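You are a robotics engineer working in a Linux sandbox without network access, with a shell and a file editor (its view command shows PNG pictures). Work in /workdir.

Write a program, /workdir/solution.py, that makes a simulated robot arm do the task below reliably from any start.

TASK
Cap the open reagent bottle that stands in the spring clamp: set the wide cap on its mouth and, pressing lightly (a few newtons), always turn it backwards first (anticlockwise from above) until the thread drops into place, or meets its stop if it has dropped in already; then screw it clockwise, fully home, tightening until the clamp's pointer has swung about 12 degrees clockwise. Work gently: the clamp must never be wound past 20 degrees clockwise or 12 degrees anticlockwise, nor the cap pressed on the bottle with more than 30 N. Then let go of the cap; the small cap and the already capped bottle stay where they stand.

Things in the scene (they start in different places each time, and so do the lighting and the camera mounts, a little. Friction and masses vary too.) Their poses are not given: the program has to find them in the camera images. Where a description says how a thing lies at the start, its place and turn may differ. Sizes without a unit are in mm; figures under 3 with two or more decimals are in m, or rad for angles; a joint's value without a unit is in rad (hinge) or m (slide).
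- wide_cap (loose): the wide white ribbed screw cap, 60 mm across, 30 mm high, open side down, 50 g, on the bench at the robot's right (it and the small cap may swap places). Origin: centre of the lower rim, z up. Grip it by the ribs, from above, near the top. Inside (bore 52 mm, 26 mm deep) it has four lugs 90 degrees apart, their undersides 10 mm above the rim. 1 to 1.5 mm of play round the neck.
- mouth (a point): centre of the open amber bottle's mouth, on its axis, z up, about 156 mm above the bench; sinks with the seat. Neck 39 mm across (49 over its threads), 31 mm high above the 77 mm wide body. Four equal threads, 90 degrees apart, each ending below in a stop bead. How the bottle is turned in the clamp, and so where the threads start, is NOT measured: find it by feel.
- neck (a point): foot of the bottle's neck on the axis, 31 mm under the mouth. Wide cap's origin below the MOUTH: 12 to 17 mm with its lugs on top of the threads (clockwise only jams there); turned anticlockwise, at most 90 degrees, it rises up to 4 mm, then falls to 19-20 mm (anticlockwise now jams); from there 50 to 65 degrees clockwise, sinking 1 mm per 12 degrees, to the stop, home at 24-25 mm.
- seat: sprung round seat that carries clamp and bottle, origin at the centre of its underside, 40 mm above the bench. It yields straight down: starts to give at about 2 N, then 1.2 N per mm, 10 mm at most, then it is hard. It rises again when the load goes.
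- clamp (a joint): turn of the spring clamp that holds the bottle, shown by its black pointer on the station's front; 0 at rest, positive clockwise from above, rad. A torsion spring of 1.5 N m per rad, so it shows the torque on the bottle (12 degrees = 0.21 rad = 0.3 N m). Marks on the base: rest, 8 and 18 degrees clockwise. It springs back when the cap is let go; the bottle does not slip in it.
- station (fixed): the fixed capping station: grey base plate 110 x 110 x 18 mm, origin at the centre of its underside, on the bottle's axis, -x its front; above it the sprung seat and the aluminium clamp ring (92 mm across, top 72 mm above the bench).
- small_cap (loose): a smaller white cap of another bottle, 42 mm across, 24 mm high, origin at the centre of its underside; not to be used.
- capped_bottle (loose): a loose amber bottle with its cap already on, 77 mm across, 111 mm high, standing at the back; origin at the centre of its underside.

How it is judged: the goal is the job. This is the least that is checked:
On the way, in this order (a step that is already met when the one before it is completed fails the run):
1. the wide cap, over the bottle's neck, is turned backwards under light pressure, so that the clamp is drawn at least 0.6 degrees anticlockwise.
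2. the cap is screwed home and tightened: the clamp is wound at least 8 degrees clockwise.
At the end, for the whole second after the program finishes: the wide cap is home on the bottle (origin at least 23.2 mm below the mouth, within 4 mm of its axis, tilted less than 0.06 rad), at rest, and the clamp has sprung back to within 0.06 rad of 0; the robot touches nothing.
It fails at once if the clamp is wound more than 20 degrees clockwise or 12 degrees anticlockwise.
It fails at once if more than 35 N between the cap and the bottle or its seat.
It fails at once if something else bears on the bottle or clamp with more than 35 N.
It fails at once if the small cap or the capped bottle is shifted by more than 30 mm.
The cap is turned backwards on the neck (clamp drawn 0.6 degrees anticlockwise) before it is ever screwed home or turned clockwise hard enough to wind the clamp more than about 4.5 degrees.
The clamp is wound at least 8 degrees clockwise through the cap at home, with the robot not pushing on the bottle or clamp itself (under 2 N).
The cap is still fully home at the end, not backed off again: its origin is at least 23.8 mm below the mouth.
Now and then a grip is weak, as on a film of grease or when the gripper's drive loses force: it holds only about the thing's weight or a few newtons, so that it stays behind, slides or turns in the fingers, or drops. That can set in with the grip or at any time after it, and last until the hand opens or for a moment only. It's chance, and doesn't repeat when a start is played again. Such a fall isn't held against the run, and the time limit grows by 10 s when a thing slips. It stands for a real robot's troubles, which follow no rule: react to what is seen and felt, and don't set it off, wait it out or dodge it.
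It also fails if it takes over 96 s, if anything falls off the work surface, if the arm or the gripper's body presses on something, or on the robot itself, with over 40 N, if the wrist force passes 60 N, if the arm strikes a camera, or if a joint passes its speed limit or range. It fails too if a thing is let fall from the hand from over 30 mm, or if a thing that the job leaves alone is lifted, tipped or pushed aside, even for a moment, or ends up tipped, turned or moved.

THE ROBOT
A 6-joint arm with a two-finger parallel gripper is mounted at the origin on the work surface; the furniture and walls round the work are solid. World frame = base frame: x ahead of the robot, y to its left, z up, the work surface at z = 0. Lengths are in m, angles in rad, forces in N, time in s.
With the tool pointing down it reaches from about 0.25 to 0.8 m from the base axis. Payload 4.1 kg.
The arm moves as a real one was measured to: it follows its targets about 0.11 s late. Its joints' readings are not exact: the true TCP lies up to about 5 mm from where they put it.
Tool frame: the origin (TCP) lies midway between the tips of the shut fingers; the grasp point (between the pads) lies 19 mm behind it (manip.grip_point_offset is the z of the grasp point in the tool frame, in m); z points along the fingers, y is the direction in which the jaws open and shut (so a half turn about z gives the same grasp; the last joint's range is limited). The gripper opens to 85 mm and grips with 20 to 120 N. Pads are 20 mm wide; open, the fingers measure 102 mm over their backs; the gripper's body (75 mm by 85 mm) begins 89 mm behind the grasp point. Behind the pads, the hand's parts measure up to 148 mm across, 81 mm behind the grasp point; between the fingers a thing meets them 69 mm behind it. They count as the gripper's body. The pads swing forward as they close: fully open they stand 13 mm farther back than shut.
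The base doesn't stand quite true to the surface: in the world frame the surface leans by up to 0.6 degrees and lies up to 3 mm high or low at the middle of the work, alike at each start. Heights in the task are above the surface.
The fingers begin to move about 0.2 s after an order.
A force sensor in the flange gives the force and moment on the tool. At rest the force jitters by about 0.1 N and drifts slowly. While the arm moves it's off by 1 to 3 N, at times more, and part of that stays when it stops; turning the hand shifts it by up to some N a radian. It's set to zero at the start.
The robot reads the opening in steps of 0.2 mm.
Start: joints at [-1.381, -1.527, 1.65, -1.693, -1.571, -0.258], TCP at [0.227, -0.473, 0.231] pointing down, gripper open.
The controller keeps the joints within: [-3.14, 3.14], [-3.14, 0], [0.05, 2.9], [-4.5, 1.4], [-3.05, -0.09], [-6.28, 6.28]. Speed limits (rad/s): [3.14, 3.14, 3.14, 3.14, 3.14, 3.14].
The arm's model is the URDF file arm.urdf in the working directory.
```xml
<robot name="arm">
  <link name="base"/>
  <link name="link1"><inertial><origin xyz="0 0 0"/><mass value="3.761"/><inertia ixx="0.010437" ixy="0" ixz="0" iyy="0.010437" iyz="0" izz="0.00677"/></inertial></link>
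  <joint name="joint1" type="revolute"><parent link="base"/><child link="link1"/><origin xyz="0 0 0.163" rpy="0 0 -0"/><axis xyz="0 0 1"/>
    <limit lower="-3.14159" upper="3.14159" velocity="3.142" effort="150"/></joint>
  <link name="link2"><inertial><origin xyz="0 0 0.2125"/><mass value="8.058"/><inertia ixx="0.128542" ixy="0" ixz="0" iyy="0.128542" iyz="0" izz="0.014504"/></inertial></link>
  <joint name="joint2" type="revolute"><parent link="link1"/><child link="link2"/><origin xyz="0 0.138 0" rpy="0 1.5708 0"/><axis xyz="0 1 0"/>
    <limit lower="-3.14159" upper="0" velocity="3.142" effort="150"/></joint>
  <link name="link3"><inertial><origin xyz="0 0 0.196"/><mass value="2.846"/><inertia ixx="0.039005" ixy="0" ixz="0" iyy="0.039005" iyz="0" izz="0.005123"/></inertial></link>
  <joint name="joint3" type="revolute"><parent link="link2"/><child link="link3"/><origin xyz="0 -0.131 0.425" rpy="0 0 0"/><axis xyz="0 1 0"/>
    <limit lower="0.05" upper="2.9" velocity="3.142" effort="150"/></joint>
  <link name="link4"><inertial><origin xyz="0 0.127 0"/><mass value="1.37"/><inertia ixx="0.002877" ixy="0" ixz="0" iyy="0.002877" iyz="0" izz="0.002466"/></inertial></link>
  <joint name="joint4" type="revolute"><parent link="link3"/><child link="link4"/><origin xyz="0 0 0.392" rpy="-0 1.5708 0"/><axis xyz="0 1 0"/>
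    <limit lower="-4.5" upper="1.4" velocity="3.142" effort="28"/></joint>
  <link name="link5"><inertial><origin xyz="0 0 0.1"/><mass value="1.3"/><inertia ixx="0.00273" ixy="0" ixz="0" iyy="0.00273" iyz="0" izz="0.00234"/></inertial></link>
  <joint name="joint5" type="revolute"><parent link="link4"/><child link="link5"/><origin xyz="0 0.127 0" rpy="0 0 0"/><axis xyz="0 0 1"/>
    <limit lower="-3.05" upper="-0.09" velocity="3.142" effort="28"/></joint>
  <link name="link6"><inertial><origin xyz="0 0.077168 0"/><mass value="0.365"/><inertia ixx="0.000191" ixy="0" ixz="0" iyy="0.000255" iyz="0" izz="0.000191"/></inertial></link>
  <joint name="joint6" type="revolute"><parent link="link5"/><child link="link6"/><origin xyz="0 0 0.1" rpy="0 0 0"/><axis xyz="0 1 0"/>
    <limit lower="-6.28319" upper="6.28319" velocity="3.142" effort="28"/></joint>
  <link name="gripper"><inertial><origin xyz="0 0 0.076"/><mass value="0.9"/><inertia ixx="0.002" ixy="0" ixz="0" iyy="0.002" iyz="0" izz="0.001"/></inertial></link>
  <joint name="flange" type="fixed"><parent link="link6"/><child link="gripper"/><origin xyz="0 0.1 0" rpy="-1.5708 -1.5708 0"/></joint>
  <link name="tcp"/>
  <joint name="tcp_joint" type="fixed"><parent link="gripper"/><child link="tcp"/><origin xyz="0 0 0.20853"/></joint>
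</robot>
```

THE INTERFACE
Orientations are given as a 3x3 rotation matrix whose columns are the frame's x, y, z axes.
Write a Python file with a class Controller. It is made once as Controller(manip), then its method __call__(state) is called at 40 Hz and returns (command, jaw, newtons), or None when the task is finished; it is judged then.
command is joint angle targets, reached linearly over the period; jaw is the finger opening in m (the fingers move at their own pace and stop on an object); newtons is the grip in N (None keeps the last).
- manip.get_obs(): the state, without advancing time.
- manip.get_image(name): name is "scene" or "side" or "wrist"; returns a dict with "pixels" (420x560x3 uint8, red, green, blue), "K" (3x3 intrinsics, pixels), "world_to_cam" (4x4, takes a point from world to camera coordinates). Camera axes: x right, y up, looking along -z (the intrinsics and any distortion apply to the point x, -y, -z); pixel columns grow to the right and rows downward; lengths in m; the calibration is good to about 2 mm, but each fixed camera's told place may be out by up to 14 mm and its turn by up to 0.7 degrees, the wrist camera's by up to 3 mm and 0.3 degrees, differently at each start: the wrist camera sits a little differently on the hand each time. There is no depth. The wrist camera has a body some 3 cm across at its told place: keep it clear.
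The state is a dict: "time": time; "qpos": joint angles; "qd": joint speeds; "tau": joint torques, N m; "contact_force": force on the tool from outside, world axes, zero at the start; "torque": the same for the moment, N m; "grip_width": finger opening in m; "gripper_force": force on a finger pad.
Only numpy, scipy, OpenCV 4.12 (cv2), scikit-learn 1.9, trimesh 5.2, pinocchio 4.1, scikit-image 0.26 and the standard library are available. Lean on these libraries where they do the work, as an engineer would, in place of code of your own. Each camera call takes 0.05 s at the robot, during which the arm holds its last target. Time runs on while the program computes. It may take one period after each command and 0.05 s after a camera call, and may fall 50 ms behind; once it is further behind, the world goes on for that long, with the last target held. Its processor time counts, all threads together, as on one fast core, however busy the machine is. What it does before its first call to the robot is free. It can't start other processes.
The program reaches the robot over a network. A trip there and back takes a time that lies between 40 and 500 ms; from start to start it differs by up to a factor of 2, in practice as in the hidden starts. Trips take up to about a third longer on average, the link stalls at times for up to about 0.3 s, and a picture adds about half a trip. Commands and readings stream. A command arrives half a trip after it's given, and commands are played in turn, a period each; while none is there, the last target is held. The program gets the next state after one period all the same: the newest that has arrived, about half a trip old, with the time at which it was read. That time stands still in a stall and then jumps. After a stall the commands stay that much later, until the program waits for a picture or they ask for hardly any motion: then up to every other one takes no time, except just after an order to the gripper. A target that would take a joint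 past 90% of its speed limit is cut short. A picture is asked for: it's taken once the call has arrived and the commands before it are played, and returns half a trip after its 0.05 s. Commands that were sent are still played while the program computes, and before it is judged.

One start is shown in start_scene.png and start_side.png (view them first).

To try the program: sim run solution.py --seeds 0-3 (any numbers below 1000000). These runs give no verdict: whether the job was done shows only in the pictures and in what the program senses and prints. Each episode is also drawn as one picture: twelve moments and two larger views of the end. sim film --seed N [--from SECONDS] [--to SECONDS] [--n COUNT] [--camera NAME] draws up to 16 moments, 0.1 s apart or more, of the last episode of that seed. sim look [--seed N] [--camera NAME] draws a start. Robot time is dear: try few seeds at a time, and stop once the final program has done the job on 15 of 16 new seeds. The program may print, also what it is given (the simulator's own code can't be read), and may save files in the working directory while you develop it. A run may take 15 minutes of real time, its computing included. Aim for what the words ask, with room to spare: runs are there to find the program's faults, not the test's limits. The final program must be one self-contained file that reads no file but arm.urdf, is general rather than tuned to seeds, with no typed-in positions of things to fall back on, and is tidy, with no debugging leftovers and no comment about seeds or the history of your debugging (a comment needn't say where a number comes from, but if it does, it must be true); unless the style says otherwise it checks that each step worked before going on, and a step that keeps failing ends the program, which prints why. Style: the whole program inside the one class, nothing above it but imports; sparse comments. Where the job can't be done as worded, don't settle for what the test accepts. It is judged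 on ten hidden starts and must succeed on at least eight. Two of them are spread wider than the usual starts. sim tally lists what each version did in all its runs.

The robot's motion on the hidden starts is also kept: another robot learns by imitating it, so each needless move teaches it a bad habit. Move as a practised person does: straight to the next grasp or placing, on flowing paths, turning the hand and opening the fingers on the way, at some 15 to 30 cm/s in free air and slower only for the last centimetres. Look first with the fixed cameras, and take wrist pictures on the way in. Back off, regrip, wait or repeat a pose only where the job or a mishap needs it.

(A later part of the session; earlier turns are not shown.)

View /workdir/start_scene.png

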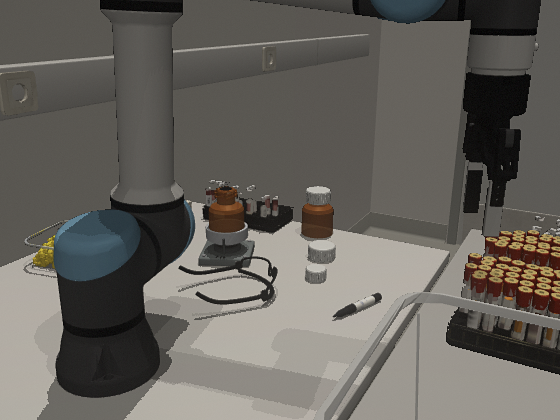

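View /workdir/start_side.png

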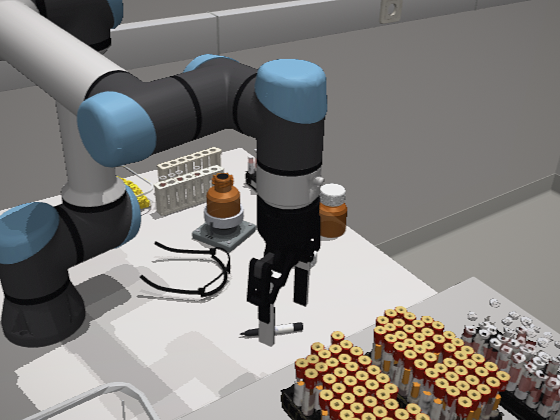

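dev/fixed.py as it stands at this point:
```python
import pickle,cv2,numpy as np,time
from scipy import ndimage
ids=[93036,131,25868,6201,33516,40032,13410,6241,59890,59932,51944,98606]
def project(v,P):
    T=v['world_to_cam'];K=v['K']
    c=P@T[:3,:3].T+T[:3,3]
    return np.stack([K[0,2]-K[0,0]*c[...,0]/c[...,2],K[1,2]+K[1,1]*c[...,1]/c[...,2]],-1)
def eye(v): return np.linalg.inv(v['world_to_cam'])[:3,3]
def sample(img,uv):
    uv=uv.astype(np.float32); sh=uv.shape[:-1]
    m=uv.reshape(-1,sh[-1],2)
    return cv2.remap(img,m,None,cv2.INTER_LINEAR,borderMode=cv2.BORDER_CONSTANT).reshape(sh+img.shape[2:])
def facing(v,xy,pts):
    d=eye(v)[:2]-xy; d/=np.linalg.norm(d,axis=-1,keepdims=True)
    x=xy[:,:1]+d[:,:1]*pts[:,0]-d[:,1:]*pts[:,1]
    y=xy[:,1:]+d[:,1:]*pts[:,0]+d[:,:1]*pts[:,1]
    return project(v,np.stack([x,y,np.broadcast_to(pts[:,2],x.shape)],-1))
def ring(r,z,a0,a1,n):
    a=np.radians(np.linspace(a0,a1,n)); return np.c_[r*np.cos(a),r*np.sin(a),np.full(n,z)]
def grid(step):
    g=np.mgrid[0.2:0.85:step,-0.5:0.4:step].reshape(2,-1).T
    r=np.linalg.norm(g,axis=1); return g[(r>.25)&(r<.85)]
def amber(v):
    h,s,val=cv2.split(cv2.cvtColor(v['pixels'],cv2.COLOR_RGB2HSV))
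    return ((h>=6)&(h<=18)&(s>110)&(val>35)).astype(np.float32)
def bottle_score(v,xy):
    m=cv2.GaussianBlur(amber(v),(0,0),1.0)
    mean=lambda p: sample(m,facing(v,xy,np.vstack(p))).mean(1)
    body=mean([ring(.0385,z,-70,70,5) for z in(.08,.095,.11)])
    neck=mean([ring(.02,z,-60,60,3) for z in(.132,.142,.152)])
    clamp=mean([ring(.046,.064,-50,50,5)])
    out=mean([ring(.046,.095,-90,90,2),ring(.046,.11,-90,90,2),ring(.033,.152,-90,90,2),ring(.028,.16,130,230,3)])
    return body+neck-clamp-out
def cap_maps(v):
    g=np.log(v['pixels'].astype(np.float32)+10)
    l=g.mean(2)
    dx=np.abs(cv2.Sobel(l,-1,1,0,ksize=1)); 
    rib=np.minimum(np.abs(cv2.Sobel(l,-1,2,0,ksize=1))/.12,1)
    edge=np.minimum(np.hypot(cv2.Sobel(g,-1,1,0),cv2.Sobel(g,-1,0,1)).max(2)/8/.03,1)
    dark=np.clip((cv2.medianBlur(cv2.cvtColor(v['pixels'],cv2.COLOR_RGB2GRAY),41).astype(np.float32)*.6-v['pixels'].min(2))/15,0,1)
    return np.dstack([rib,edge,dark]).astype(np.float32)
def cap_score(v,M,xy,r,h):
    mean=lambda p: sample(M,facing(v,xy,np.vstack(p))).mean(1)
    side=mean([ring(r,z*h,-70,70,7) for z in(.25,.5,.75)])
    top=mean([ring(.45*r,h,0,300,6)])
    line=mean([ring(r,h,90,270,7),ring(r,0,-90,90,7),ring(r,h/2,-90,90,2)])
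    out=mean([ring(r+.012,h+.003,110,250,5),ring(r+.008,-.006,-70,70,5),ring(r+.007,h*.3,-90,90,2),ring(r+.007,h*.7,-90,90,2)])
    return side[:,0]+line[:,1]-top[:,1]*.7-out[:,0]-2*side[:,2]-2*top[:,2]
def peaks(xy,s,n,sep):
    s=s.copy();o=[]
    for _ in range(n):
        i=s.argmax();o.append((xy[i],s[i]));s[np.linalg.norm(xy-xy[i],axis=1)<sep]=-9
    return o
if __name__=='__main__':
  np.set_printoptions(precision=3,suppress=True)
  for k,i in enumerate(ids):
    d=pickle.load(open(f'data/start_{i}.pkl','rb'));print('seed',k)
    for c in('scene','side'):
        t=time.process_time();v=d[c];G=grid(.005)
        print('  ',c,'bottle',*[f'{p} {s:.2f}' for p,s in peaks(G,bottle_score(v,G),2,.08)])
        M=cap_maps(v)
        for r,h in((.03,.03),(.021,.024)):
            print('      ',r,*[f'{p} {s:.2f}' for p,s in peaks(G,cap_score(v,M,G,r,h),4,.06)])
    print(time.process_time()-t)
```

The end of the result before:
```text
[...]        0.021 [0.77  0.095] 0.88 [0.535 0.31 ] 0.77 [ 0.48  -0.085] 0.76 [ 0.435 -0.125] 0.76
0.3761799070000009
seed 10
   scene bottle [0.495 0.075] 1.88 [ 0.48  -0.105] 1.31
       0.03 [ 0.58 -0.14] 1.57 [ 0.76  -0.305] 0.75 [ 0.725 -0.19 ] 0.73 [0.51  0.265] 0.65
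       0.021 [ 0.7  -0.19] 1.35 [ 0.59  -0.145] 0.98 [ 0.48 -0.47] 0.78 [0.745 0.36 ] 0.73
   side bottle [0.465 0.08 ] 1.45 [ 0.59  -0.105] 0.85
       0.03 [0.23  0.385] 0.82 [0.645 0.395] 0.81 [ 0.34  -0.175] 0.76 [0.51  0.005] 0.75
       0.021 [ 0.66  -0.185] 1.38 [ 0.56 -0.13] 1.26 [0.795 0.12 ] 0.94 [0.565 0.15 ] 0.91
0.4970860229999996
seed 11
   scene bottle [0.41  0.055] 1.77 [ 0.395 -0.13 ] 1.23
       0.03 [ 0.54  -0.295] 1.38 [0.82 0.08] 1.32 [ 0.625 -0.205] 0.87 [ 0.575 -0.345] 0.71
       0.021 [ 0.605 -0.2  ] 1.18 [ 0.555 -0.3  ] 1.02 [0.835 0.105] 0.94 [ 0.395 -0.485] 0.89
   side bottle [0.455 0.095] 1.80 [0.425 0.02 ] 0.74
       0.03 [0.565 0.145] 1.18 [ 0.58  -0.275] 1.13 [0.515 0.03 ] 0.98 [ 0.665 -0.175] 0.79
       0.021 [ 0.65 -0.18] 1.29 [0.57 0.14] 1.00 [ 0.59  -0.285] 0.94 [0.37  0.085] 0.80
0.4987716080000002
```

```bash
cd /workdir; cat > dev/v.py <<'E'
from fixed import *
t=[]
for k in (0,3,5,7,8,9):
    d=pickle.load(open(f'data/start_{ids[k]}.pkl','rb'));v=d['scene']
    M=cap_maps(v)
    f=lambda a:cv2.resize(a[190:310,260:420],None,fx=4,fy=4,interpolation=cv2.INTER_NEAREST)
    t.append(np.hstack([f(v['pixels'][...,::-1]),f((M*255).astype(np.uint8)[...,::-1])])[60:400])
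cv2.imwrite('pics/v.png',np.vstack(t))
E
python dev/v.py
```

View /workdir/pics/v.png

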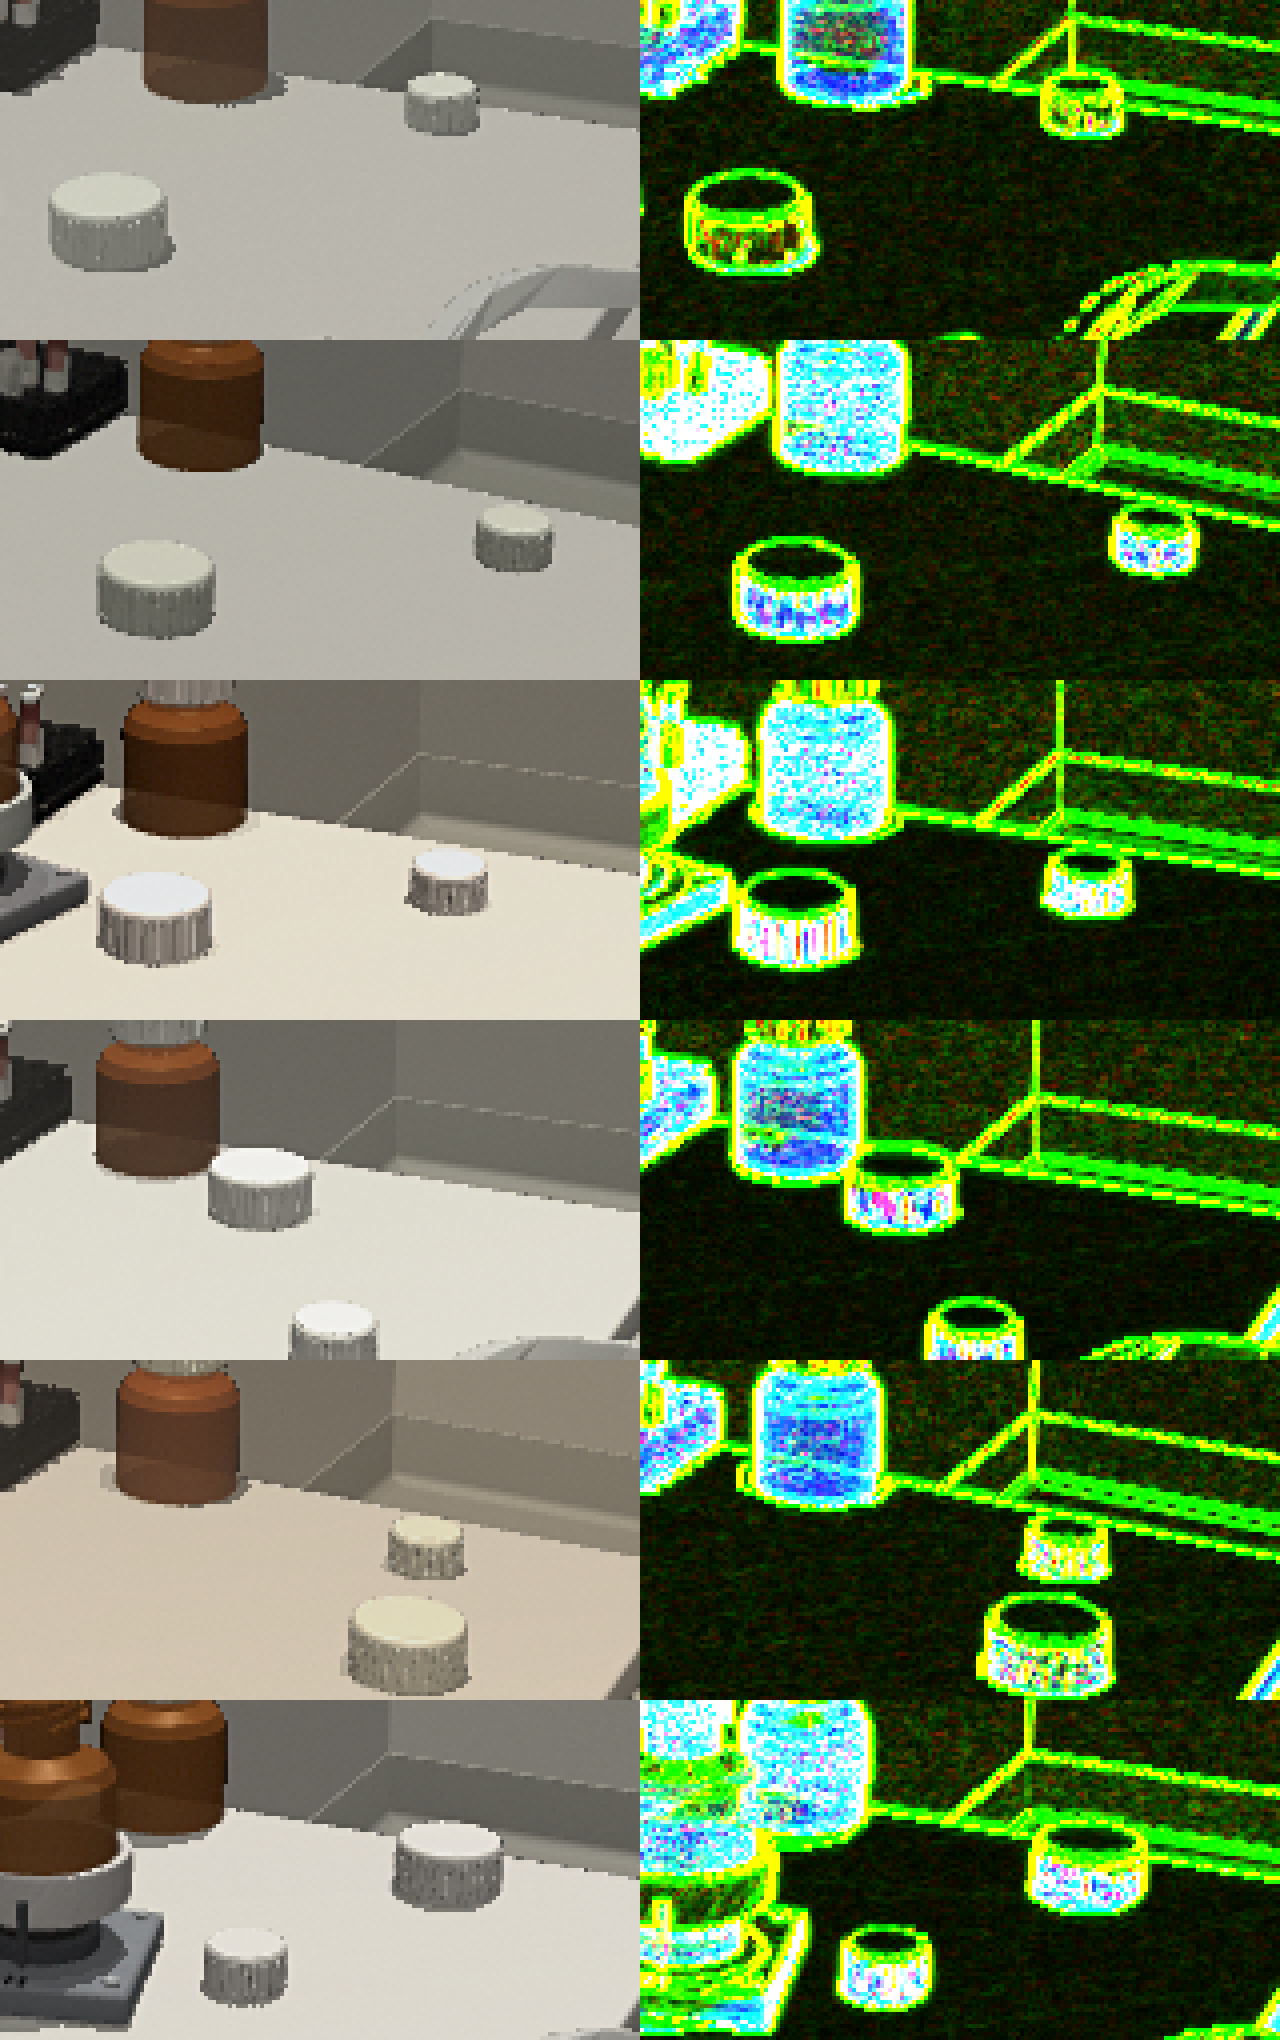

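```bash
cd /workdir; python - <<'E'
s=open('dev/fixed.py').read()
a=s.index('def cap_maps');b=s.index('def peaks')
s=s[:a]+'''def cap_maps(v):
    g=np.log(v['pixels'].astype(np.float32)+10)
    l=g.mean(2)
    rib=np.minimum(np.abs(cv2.Sobel(l,-1,2,0,ksize=1))/.12,1)
    edge=np.minimum(np.hypot(cv2.Sobel(g,-1,1,0),cv2.Sobel(g,-1,0,1)).max(2)/8/.04,1)
    tint=np.clip((np.ptp(g,axis=2)-.35)/.2,0,1)
    return np.dstack([rib,edge,tint,l]).astype(np.float32)
def cap_score(v,M,xy,r,h):
    mean=lambda p: sample(M,facing(v,xy,np.vstack(p))).mean(1)
    side=mean([ring(r,z*h,-70,70,6) for z in(.25,.65)])
    top=mean([ring(.5*r,h,0,300,6)])
    line=mean([ring(r,h,90,270,7),ring(r,0,-90,90,7),ring(r,h/2,-90,90,2)])
    out=mean([ring(r+.012,h+.003,110,250,3),ring(r+.008,-.006,-70,70,5),ring(r+.007,h*.3,-90,90,2),ring(r+.007,h*.7,-90,90,2)])
    lit=np.clip((top[:,3]-side[:,3])/.15,-1,1)
    dim=np.clip((out[:,3]-top[:,3]-.15)/.3,0,1)+np.clip((top[:,3]-side[:,3]-.9)/.3,0,1)
    return .7*side[:,0]+line[:,1]-top[:,1]*.7-out[:,0]-2*(side[:,2]+top[:,2]+out[:,2])+.3*lit-dim
'''+s[b:]
s=s.replace("for c in('scene','side'):","for c in('scene',):")
open('dev/fixed.py','w').write(s)
E
python dev/fixed.py
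```

```text
seed 0
   scene bottle [0.435 0.05 ] 1.85 [ 0.455 -0.15 ] 1.03
       0.03 [ 0.435 -0.105] 1.50 [ 0.365 -0.285] 0.97 [ 0.33  -0.215] 0.94 [0.435 0.1  ] 0.89
       0.021 [ 0.67  -0.205] 1.24 [0.635 0.315] 1.20 [ 0.445 -0.09 ] 1.06 [ 0.41 -0.49] 1.05
0.4402687940000001
seed 1
   scene bottle [0.43 0.07] 1.83 [ 0.45 -0.14] 1.29
       0.03 [ 0.52 -0.19] 1.60 [ 0.3   -0.065] 1.02 [ 0.38  -0.055] 0.95 [ 0.28 -0.22] 0.90
       0.021 [ 0.425 -0.155] 1.62 [ 0.425 -0.485] 1.06 [ 0.54  -0.195] 1.06 [ 0.4   -0.045] 1.03
0.45452172
seed 2
   scene bottle [0.405 0.11 ] 1.84 [ 0.44 -0.12] 1.29
       0.03 [ 0.59  -0.265] 1.56 [ 0.42 -0.02] 1.10 [ 0.48 -0.2 ] 0.95 [ 0.48 -0.05] 0.93
       0.021 [ 0.47 -0.19] 1.55 [ 0.61  -0.265] 1.29 [ 0.41 -0.47] 1.10 [ 0.48 -0.04] 1.05
0.48901129599999993
seed 3
   scene bottle [0.475 0.125] 1.75 [ 0.45 -0.12] 1.26
       0.03 [ 0.435 -0.105] 1.53 [ 0.305 -0.235] 0.94 [0.345 0.115] 0.91 [0.265 0.055] 0.91
       0.021 [ 0.62 -0.23] 1.32 [ 0.44 -0.09] 1.05 [0.23 0.1 ] 1.00 [ 0.415 -0.475] 0.97
0.4602240769999999
seed 4
   scene bottle [0.485 0.105] 1.80 [ 0.46 -0.13] 1.26
       0.03 [ 0.44  -0.145] 1.73 [0.265 0.09 ] 1.04 [ 0.325 -0.34 ] 1.01 [ 0.6   -0.195] 0.99
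       0.021 [ 0.585 -0.205] 1.58 [ 0.45 -0.15] 1.20 [ 0.405 -0.48 ] 1.01 [0.25 0.06] 1.01
0.4444275580000001
seed 5
   scene bottle [0.475 0.03 ] 1.74 [ 0.445 -0.125] 1.22
       0.03 [ 0.48 -0.09] 1.62 [0.28 0.04] 1.17 [0.435 0.115] 1.05 [0.36  0.105] 1.02
       0.021 [ 0.61  -0.205] 1.63 [ 0.495 -0.095] 1.26 [0.43  0.115] 1.06 [ 0.295 -0.24 ] 1.03
0.4450253110000002
seed 6
   scene bottle [0.465 0.05 ] 1.87 [ 0.495 -0.1  ] 1.33
       0.03 [ 0.54  -0.235] 1.65 [0.445 0.125] 1.13 [0.295 0.075] 1.08 [0.38 0.14] 0.97
       0.021 [ 0.49  -0.105] 1.64 [ 0.55 -0.24] 1.21 [ 0.425 -0.475] 1.16 [0.435 0.13 ] 1.16
0.4550185789999994
seed 7
   scene bottle [0.47 0.1 ] 1.70 [ 0.42 -0.15] 1.17
       0.03 [ 0.59 -0.13] 1.38 [0.455 0.165] 1.06 [ 0.43 -0.28] 1.04 [0.255 0.035] 1.02
       0.021 [ 0.42 -0.24] 1.68 [ 0.6   -0.135] 1.20 [0.235 0.095] 1.04 [ 0.4   -0.485] 0.97
0.38620235200000064
seed 8
   scene bottle [ 0.475 -0.125] 1.31 [0.475 0.205] 1.04
       0.03 [ 0.51 -0.25] 1.61 [0.28 0.03] 1.07 [ 0.34 -0.26] 0.92 [ 0.355 -0.345] 0.91
       0.021 [ 0.655 -0.215] 1.49 [ 0.45  -0.485] 1.17 [ 0.505 -0.245] 1.15 [0.295 0.025] 1.04
0.4469470649999998
seed 9
   scene bottle [ 0.45 -0.05] 1.68 [ 0.44 -0.13] 1.01
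       0.03 [ 0.66  -0.205] 1.64 [ 0.395 -0.295] 1.03 [ 0.35  -0.245] 1.00 [0.455 0.145] 0.98
       0.021 [ 0.475 -0.155] 1.63 [0.45 0.15] 1.19 [ 0.675 -0.19 ] 1.12 [ 0.45 -0.48] 1.12
0.45874096299999945
seed 10
   scene bottle [0.495 0.075] 1.88 [ 0.48  -0.105] 1.31
       0.03 [ 0.575 -0.14 ] 1.72 [0.285 0.08 ] 1.21 [0.45  0.155] 1.17 [0.495 0.1  ] 0.91
       0.021 [ 0.69  -0.195] 1.50 [0.445 0.16 ] 1.13 [ 0.58 -0.13] 1.07 [0.355 0.09 ] 1.00
0.3424940910000007
seed 11
   scene bottle [0.41  0.055] 1.77 [ 0.395 -0.13 ] 1.23
       0.03 [ 0.54  -0.295] 1.47 [ 0.345 -0.08 ] 1.25 [ 0.29  -0.245] 0.99 [ 0.58 -0.34] 0.96
       0.021 [ 0.6   -0.205] 1.27 [ 0.555 -0.3  ] 1.20 [ 0.37 -0.07] 1.07 [ 0.4   -0.485] 1.02
0.3988429180000006
```

```bash
cd /workdir; cat > dev/probe1.py <<'E'
import sys; sys.path.insert(0,'/workdir/dev')
import numpy as np, pickle, zlib, pinocchio as pin
from fixed import *
class Controller:
    def __init__(s, manip):
        s.m=manip; s.model=pin.buildModelFromUrdf('arm.urdf'); s.data=s.model.createData(); s.f=s.model.getFrameId('tcp')
        s.g=s.run(); s.jaw=.085; s.log=[]; s.pics=[]
    def fk(s,q):
        pin.framesForwardKinematics(s.model,s.data,q); return s.data.oMf[s.f].homogeneous.copy()
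    def ik(s,x):
        R=pin.rpy.rpyToMatrix(np.pi,0,x[3]); q=s.q.copy()
        for _ in range(3):
            T=s.fk(q); e=np.r_[x[:3]-T[:3,3],pin.log3(R@T[:3,:3].T)]
            q+=np.linalg.solve(pin.computeFrameJacobian(s.model,s.data,q,s.f,pin.LOCAL_WORLD_ALIGNED),e)
        return q
    def __call__(s,st):
        s.st=st
        try: next(s.g)
        except StopIteration:
            pickle.dump(dict(log=s.log,pics=s.pics),open(f'/workdir/data/p1_{s.k}.pkl','wb')); return None
        s.log.append((st,s.q.copy()))
        return s.q,s.jaw,40
    def move(s,x,T):
        a=s.x.copy(); n=int(T*40)
        for i in range(1,n+1):
            u=i/n; s.x=a+(np.array(x)-a)*(10*u**3-15*u**4+6*u**5); s.q=s.ik(s.x); yield
    def pic(s,c='wrist'):
        v=s.m.get_image(c); v['st']=s.m.get_obs(); v['cmd']=s.q.copy(); s.pics.append(v); return v
    def run(s):
        s.q=s.st['qpos'].copy(); T=s.fk(s.q); s.x=np.r_[T[:3,3],np.arctan2(T[1,0],T[0,0])]
        v=s.pic('scene'); w=s.pic('wrist')
        s.k=zlib.crc32(v['K'].tobytes()+v['world_to_cam'].tobytes())%100000
        np.set_printoptions(precision=4,suppress=True)
        C=np.linalg.inv(T)@np.linalg.inv(w['world_to_cam']); print(s.k,s.x,C)
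        G=grid(.005); cap=G[cap_score(v,cap_maps(v),G,.03,.03).argmax()]; b=G[bottle_score(v,G).argmax()]
        cam=eye(w)[:2]-s.x[:2]; a0=np.arctan2(cam[1],cam[0])
        yaw=s.x[3]+(.6-a0)
        yield from s.move([*cap,.23,yaw],2)
        yield from s.move([*cap,.12,yaw],.8)
        s.pic()
        for _ in range(12): yield
        s.pic()
        yield from s.move([*cap,.23,yaw],.8)
        yaw=s.x[3]+.9
        yield from s.move([*(b-.083*np.array([np.cos(1.5),np.sin(1.5)])),.21,yaw],1.5)
        s.pic()
        for _ in range(12): yield
        s.pic()
        s.jaw=.06
        yield from s.move(s.x+[0,0,0,1.],1.5)
        yield from s.move(s.x+[0,0,0,-1.],1.5)
        s.pic()
E
sim run dev/probe1.py --seeds 0-2; cat > dev/v.py <<'E'
import pickle,cv2,numpy as np
t=[]
for k in (93036,131,25868):
    d=pickle.load(open(f'data/p1_{k}.pkl','rb'))
    t.append(np.hstack([d['pics'][i]['pixels'][...,::-1] for i in (2,4,6)]))
cv2.imwrite('pics/v.png',np.vstack(t))
E
python dev/v.py
```

View /workdir/pics/v.png

```text
seed 0: ran (11.27 s, 0.21 s of it while the program computed)
  peaks (forces smoothed over 0.04 s; joint_speed as a share of its limit): {'wrist_N': 1.13, 'joint_speed': 0.39}
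  printed:
    93036 [ 0.2273 -0.4732  0.2311 -1.123 ] [[-0.0013  0.9614  0.2751  0.0824]
     [ 1.      0.0012  0.0004  0.0029]
     [ 0.0001  0.2751 -0.9614 -0.1887]
     [ 0.      0.      0.      1.    ]]
seed 1: ran (11.15 s, 0.2 s of it while the program computed)
  peaks (forces smoothed over 0.04 s; joint_speed as a share of its limit): {'wrist_N': 1.79, 'joint_speed': 0.39}
  printed:
    131 [ 0.2273 -0.4732  0.2311 -1.123 ] [[-0.0012  0.9614  0.2751  0.0824]
     [ 1.      0.0012  0.0004  0.0029]
     [ 0.0001  0.2751 -0.9614 -0.1887]
     [ 0.      0.      0.      1.    ]]
seed 2: ran (11.63 s, 0.2 s of it while the program computed)
  peaks (forces smoothed over 0.04 s; joint_speed as a share of its limit): {'wrist_N': 1.36, 'joint_speed': 0.39}
  printed:
    25868 [ 0.2273 -0.4732  0.2311 -1.123 ] [[-0.0013  0.9614  0.2751  0.0824]
     [ 1.      0.0012  0.0004  0.0029]
     [ 0.0001  0.2751 -0.9614 -0.1887]
     [ 0.      0.      0.      1.    ]]
seed 0 drawn, picture: /workdir/pics/film_16_0.png
seed 1 drawn, picture: /workdir/pics/film_16_1.png
seed 2 drawn, picture: /workdir/pics/film_16_2.png
3 run
```

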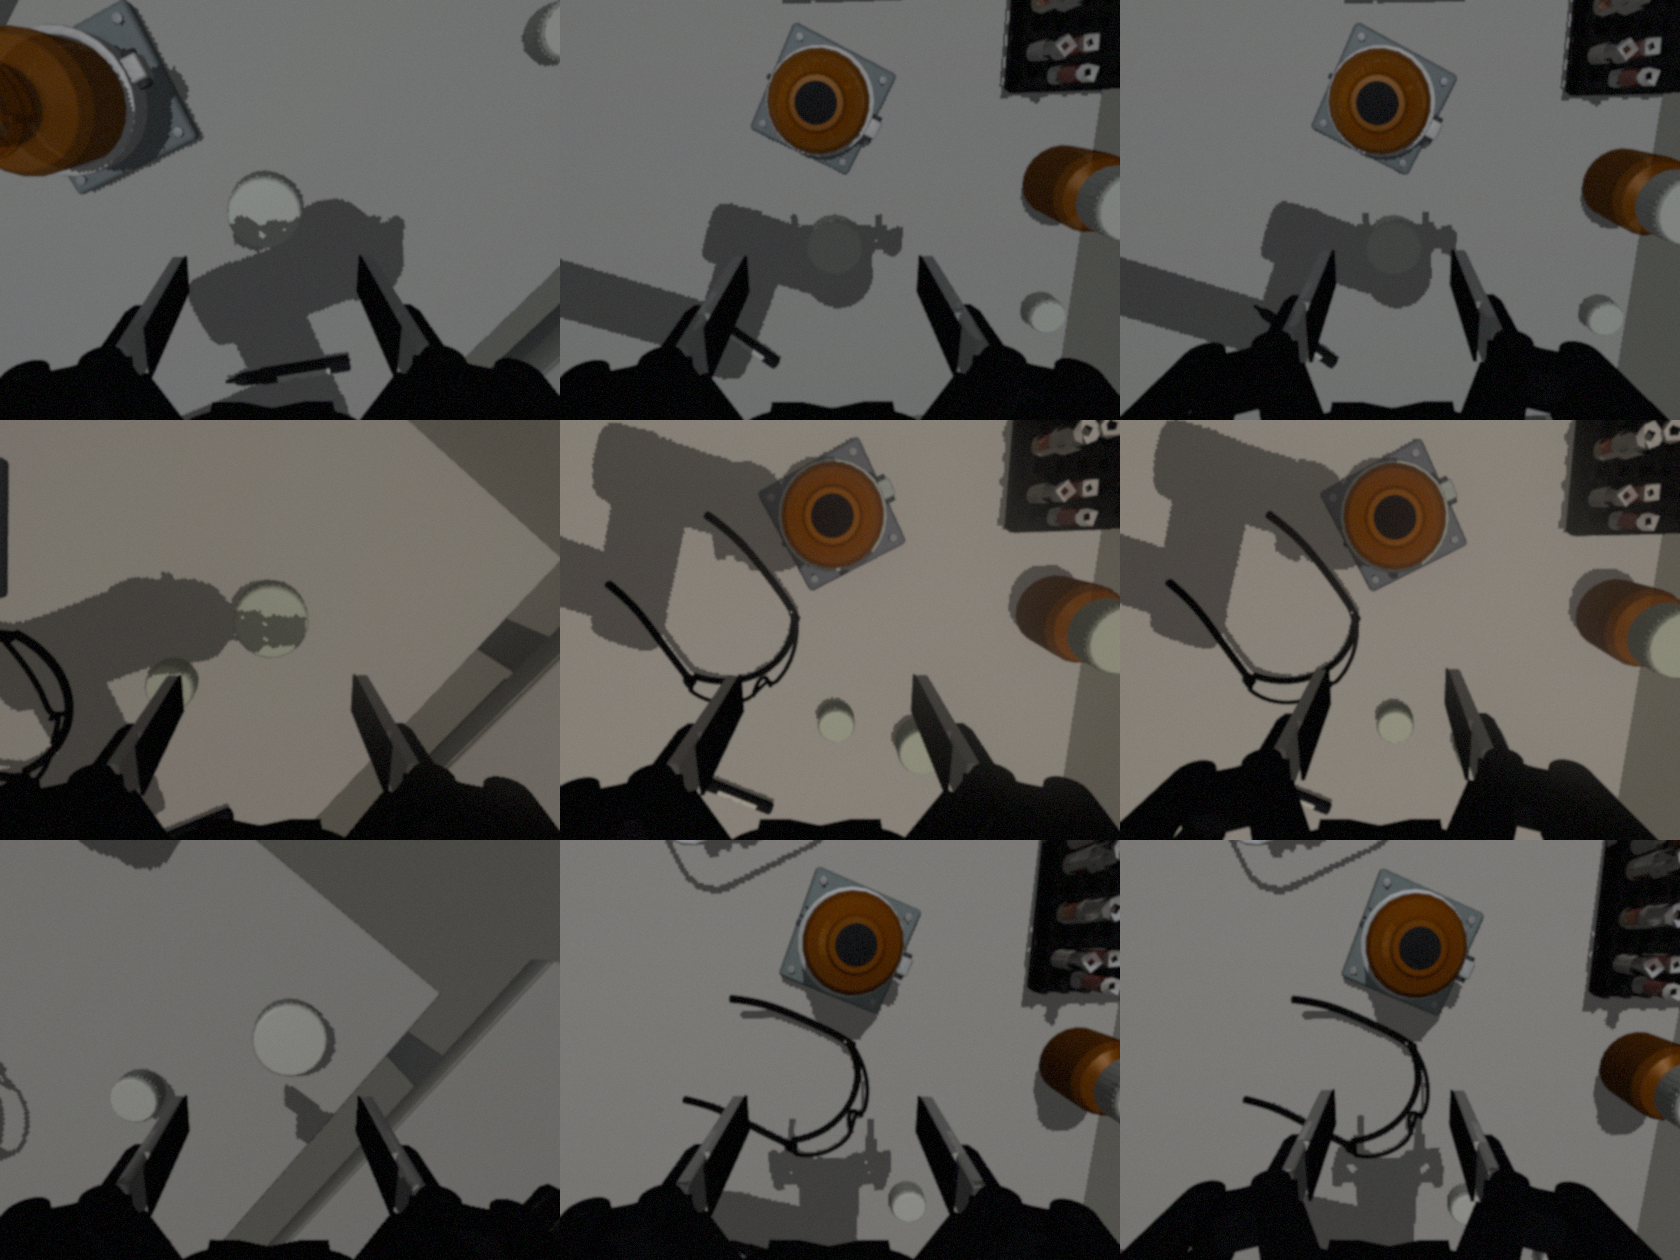

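```bash
cd /workdir; cat > dev/v.py <<'E'
import pickle,cv2,numpy as np,pinocchio as pin
np.set_printoptions(precision=3,suppress=True,linewidth=200)
m=pin.buildModelFromUrdf('arm.urdf');D=m.createData();f=m.getFrameId('tcp')
def fk(q): pin.framesForwardKinematics(m,D,q); return D.oMf[f].homogeneous.copy()
t=[]
for k,c,b in ((93036,(265,210),(257,103)),(131,(270,198),(272,95)),(25868,(290,198),(295,104))):
    d=pickle.load(open(f'data/p1_{k}.pkl','rb'))
    def z(i,c): 
        a=d['pics'][i]['pixels'][c[1]-55:c[1]+55,c[0]-55:c[0]+55,::-1]
        return cv2.resize(cv2.convertScaleAbs(a,alpha=1.6),None,fx=4,fy=4,interpolation=cv2.INTER_CUBIC)
    t.append(np.hstack([z(2,c),z(3,c),z(4,b),z(3,(375,295))]))
    for v in d['pics'][1:]:
        C=np.linalg.inv(v['world_to_cam']); print(round(v['st']['time'],2),(np.linalg.inv(fk(v['cmd']))@C)[:3,3]*1e3,(np.linalg.inv(fk(v['st']['qpos']))@C)[:3,3]*1e3)
for st,q in d['log'][::8]:
    print(round(st['time'],3),(fk(q)[:3,3]-fk(st['qpos'])[:3,3])*1e3,round(q[5]-st['qpos'][5],4),st['contact_force'],st['torque'],round(st['grip_width'],4))
cv2.imwrite('pics/v.png',np.vstack(t))
E
python dev/v.py
```

View /workdir/pics/v.png

```text
0.23 [  82.439    2.884 -188.717] [  82.434    2.887 -188.713]
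3.4 [  82.411    2.863 -191.916] [  82.428    2.874 -191.115]
3.84 [  82.435    2.884 -188.712] [  82.437    2.879 -188.716]
6.28 [  82.005    3.405 -188.837] [  82.11     3.257 -188.802]
6.73 [  82.435    2.884 -188.712] [  82.438    2.89  -188.71 ]
9.95 [  82.451    2.372 -188.712] [  82.443    2.49  -188.703]
0.22 [  82.433    2.881 -188.712] [  82.431    2.889 -188.705]
3.37 [  82.41     2.857 -191.894] [  82.42     2.852 -191.193]
3.81 [  82.435    2.885 -188.709] [  82.426    2.891 -188.718]
6.25 [  81.434    3.942 -188.903] [  81.669    3.674 -188.823]
6.68 [  82.435    2.884 -188.71 ] [  82.443    2.885 -188.708]
9.82 [  82.452    2.342 -188.709] [  82.449    2.502 -188.715]
0.38 [  82.438    2.896 -188.712] [  82.437    2.891 -188.726]
3.54 [  82.42     2.875 -191.77 ] [  82.434    2.862 -191.254]
4.0 [  82.438    2.887 -188.706] [  82.438    2.888 -188.696]
6.59 [  80.806    4.514 -188.989] [  81.137    4.174 -188.883]
7.06 [  82.439    2.886 -188.707] [  82.428    2.886 -188.715]
10.3 [  82.455    2.349 -188.706] [  82.441    2.491 -188.706]
0.0 [ 0.007  0.004 -0.   ] -0.0 [0. 0. 0.] [-0.     0.002  0.001] 0.0854
0.775 [ 4.225  2.429 -0.014] -0.0114 [-0.064 -0.315  0.229] [-0.004  0.024 -0.004] 0.0854
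0.975 [20.266 11.648 -0.041] -0.0539 [-0.74  -0.16   1.247] [-0.059  0.064 -0.017] 0.085
1.183 [40.336 23.252 -0.098] -0.1057 [-1.793 -1.435 -0.671] [-0.057  0.074  0.005] 0.085
1.383 [57.844 33.517 -0.181] -0.1508 [-0.364 -0.366 -1.572] [-0.044  0.064 -0.008] 0.085
1.575 [70.057 40.732 -0.264] -0.186 [-0.768  1.592  0.394] [-0.04   0.047 -0.017] 0.085
1.775 [69.42  40.477 -0.325] -0.1928 [-0.29   0.732  0.128] [-0.012 -0.005 -0.021] 0.085
1.975 [58.138 33.909 -0.319] -0.1706 [-0.976  2.293 -1.697] [ 0.019 -0.043 -0.004] 0.085
2.175 [39.083 22.758 -0.203] -0.1202 [-0.03   3.225  0.006] [ 0.036 -0.074  0.01 ] 0.085
2.375 [17.974 10.387 -0.012] -0.0572 [-1.281  2.533 -0.055] [ 0.013 -0.093 -0.002] 0.085
2.567 [ 3.597  2.014 -0.01 ] -0.012 [-0.769  1.981  0.303] [ 0.008 -0.064  0.009] 0.085
2.775 [  0.073   0.051 -15.087] -0.0005 [-0.707  2.375  0.64 ] [-0.027 -0.01   0.008] 0.085
2.975 [ -0.271   0.171 -46.867] -0.0 [-0.679  1.747  1.509] [-0.     0.013 -0.009] 0.085
3.175 [ -0.253   0.181 -43.532] -0.0 [-0.548  1.347  0.424] [-0.024 -0.002  0.001] 0.085
3.375 [  0.137  -0.094 -10.849] -0.0 [-1.076  1.713 -0.107] [-0.017 -0.003  0.003] 0.085
3.742 [ 0.    -0.003 -0.002] -0.0 [-0.633  1.831  0.703] [-0.016 -0.022  0.005] 0.085
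4.1 [0.003 0.004 3.28 ] -0.0 [-0.853  1.746  0.803] [-0.034  0.002  0.014] 0.085
4.292 [ 0.143 -0.098 33.631] -0.0 [-0.623  2.644 -1.343] [-0.02   0.004 -0.011] 0.085
4.508 [ 0.058 -0.022 51.187] 0.0 [-2.53   2.475  0.029] [-0.015 -0.008 -0.013] 0.085
4.708 [-0.269  0.184 27.358] 0.0 [-0.717  1.658  1.271] [-0.022 -0.001  0.009] 0.085
4.908 [-1.229  1.648  2.948] -0.0036 [-1.16   2.099  0.067] [-0.006  0.011 -0.005] 0.085
5.1 [-13.656  20.909  -1.032] -0.0498 [-0.55   1.824 -0.68 ] [-0.022 -0.008  0.002] 0.085
5.308 [-40.734  62.477  -4.118] -0.1442 [-0.449  1.685 -0.877] [-0.121 -0.054 -0.001] 0.085
5.508 [-66.021 101.047  -6.805] -0.2181 [-2.34   1.059 -0.449] [-0.137 -0.075 -0.008] 0.085
5.7 [-77.49  118.127  -8.304] -0.2262 [-0.102  1.399  0.476] [-0.091 -0.043 -0.004] 0.085
5.9 [-67.037 101.685  -7.409] -0.1621 [-1.827  1.231  0.265] [-0.022 -0.004  0.007] 0.085
6.108 [-39.135  59.004  -4.439] -0.0762 [-2.512  2.518  0.114] [0.054 0.049 0.018] 0.085
6.3 [-13.254  19.843  -1.611] -0.0225 [-1.912  2.083 -0.474] [0.109 0.066 0.018] 0.085
6.783 [-0.012 -0.001 -0.008] -0.0 [-2.369  1.434 -0.258] [-0.027 -0.011  0.014] 0.085
7.158 [-0.002 -0.007  0.005] -0.0051 [-2.737  1.815 -0.276] [-0.027 -0.004  0.045] 0.085
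7.358 [-0.007  0.002 -0.002] -0.0642 [-2.469  2.439 -0.293] [-0.033 -0.022  0.017] 0.0815
7.558 [-0.005  0.003  0.003] -0.1628 [-2.74   1.318  0.442] [-0.019 -0.014  0.017] 0.0601
7.742 [-0.011  0.004 -0.004] -0.258 [-2.518  1.339 -0.114] [-0.018 -0.016  0.034] 0.0601
7.958 [ 0.007 -0.01   0.007] -0.256 [-3.46   1.07   0.584] [-0.013 -0.028  0.034] 0.0601
8.158 [ 0.003 -0.01  -0.004] -0.2014 [-3.018  0.498  0.14 ] [-0.019 -0.018  0.045] 0.0601
8.358 [-0.002  0.001 -0.006] -0.1038 [-3.828  0.377 -0.14 ] [-0.027 -0.01   0.052] 0.0601
8.558 [-0.002  0.001 -0.006] -0.0207 [-3.468 -0.068 -0.602] [-0.013 -0.015  0.028] 0.0601
8.758 [-0.008  0.003 -0.002] 0.0253 [-3.225 -0.085 -0.424] [-0.012 -0.013  0.026] 0.0601
8.958 [-0.006  0.002 -0.007] 0.1146 [-3.384  0.505 -0.551] [-0.025 -0.006  0.039] 0.0601
9.158 [-0.006  0.002 -0.002] 0.2096 [-2.818 -0.624 -0.673] [-0.016 -0.025  0.027] 0.0601
9.358 [-0.004 -0.003  0.008] 0.2578 [-2.694  1.16   0.803] [-0.013 -0.01   0.032] 0.0601
9.558 [-0.001  0.004 -0.001] 0.2364 [-2.685  0.65   0.286] [-0.023 -0.032  0.016] 0.0601
9.758 [ 0.005 -0.005  0.006] 0.1603 [-3.244  1.27  -0.264] [-0.017 -0.028  0.031] 0.0601
9.958 [0.004 0.    0.001] 0.0945 [-2.535  0.854 -0.238] [-0.023 -0.009  0.013] 0.0601
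```

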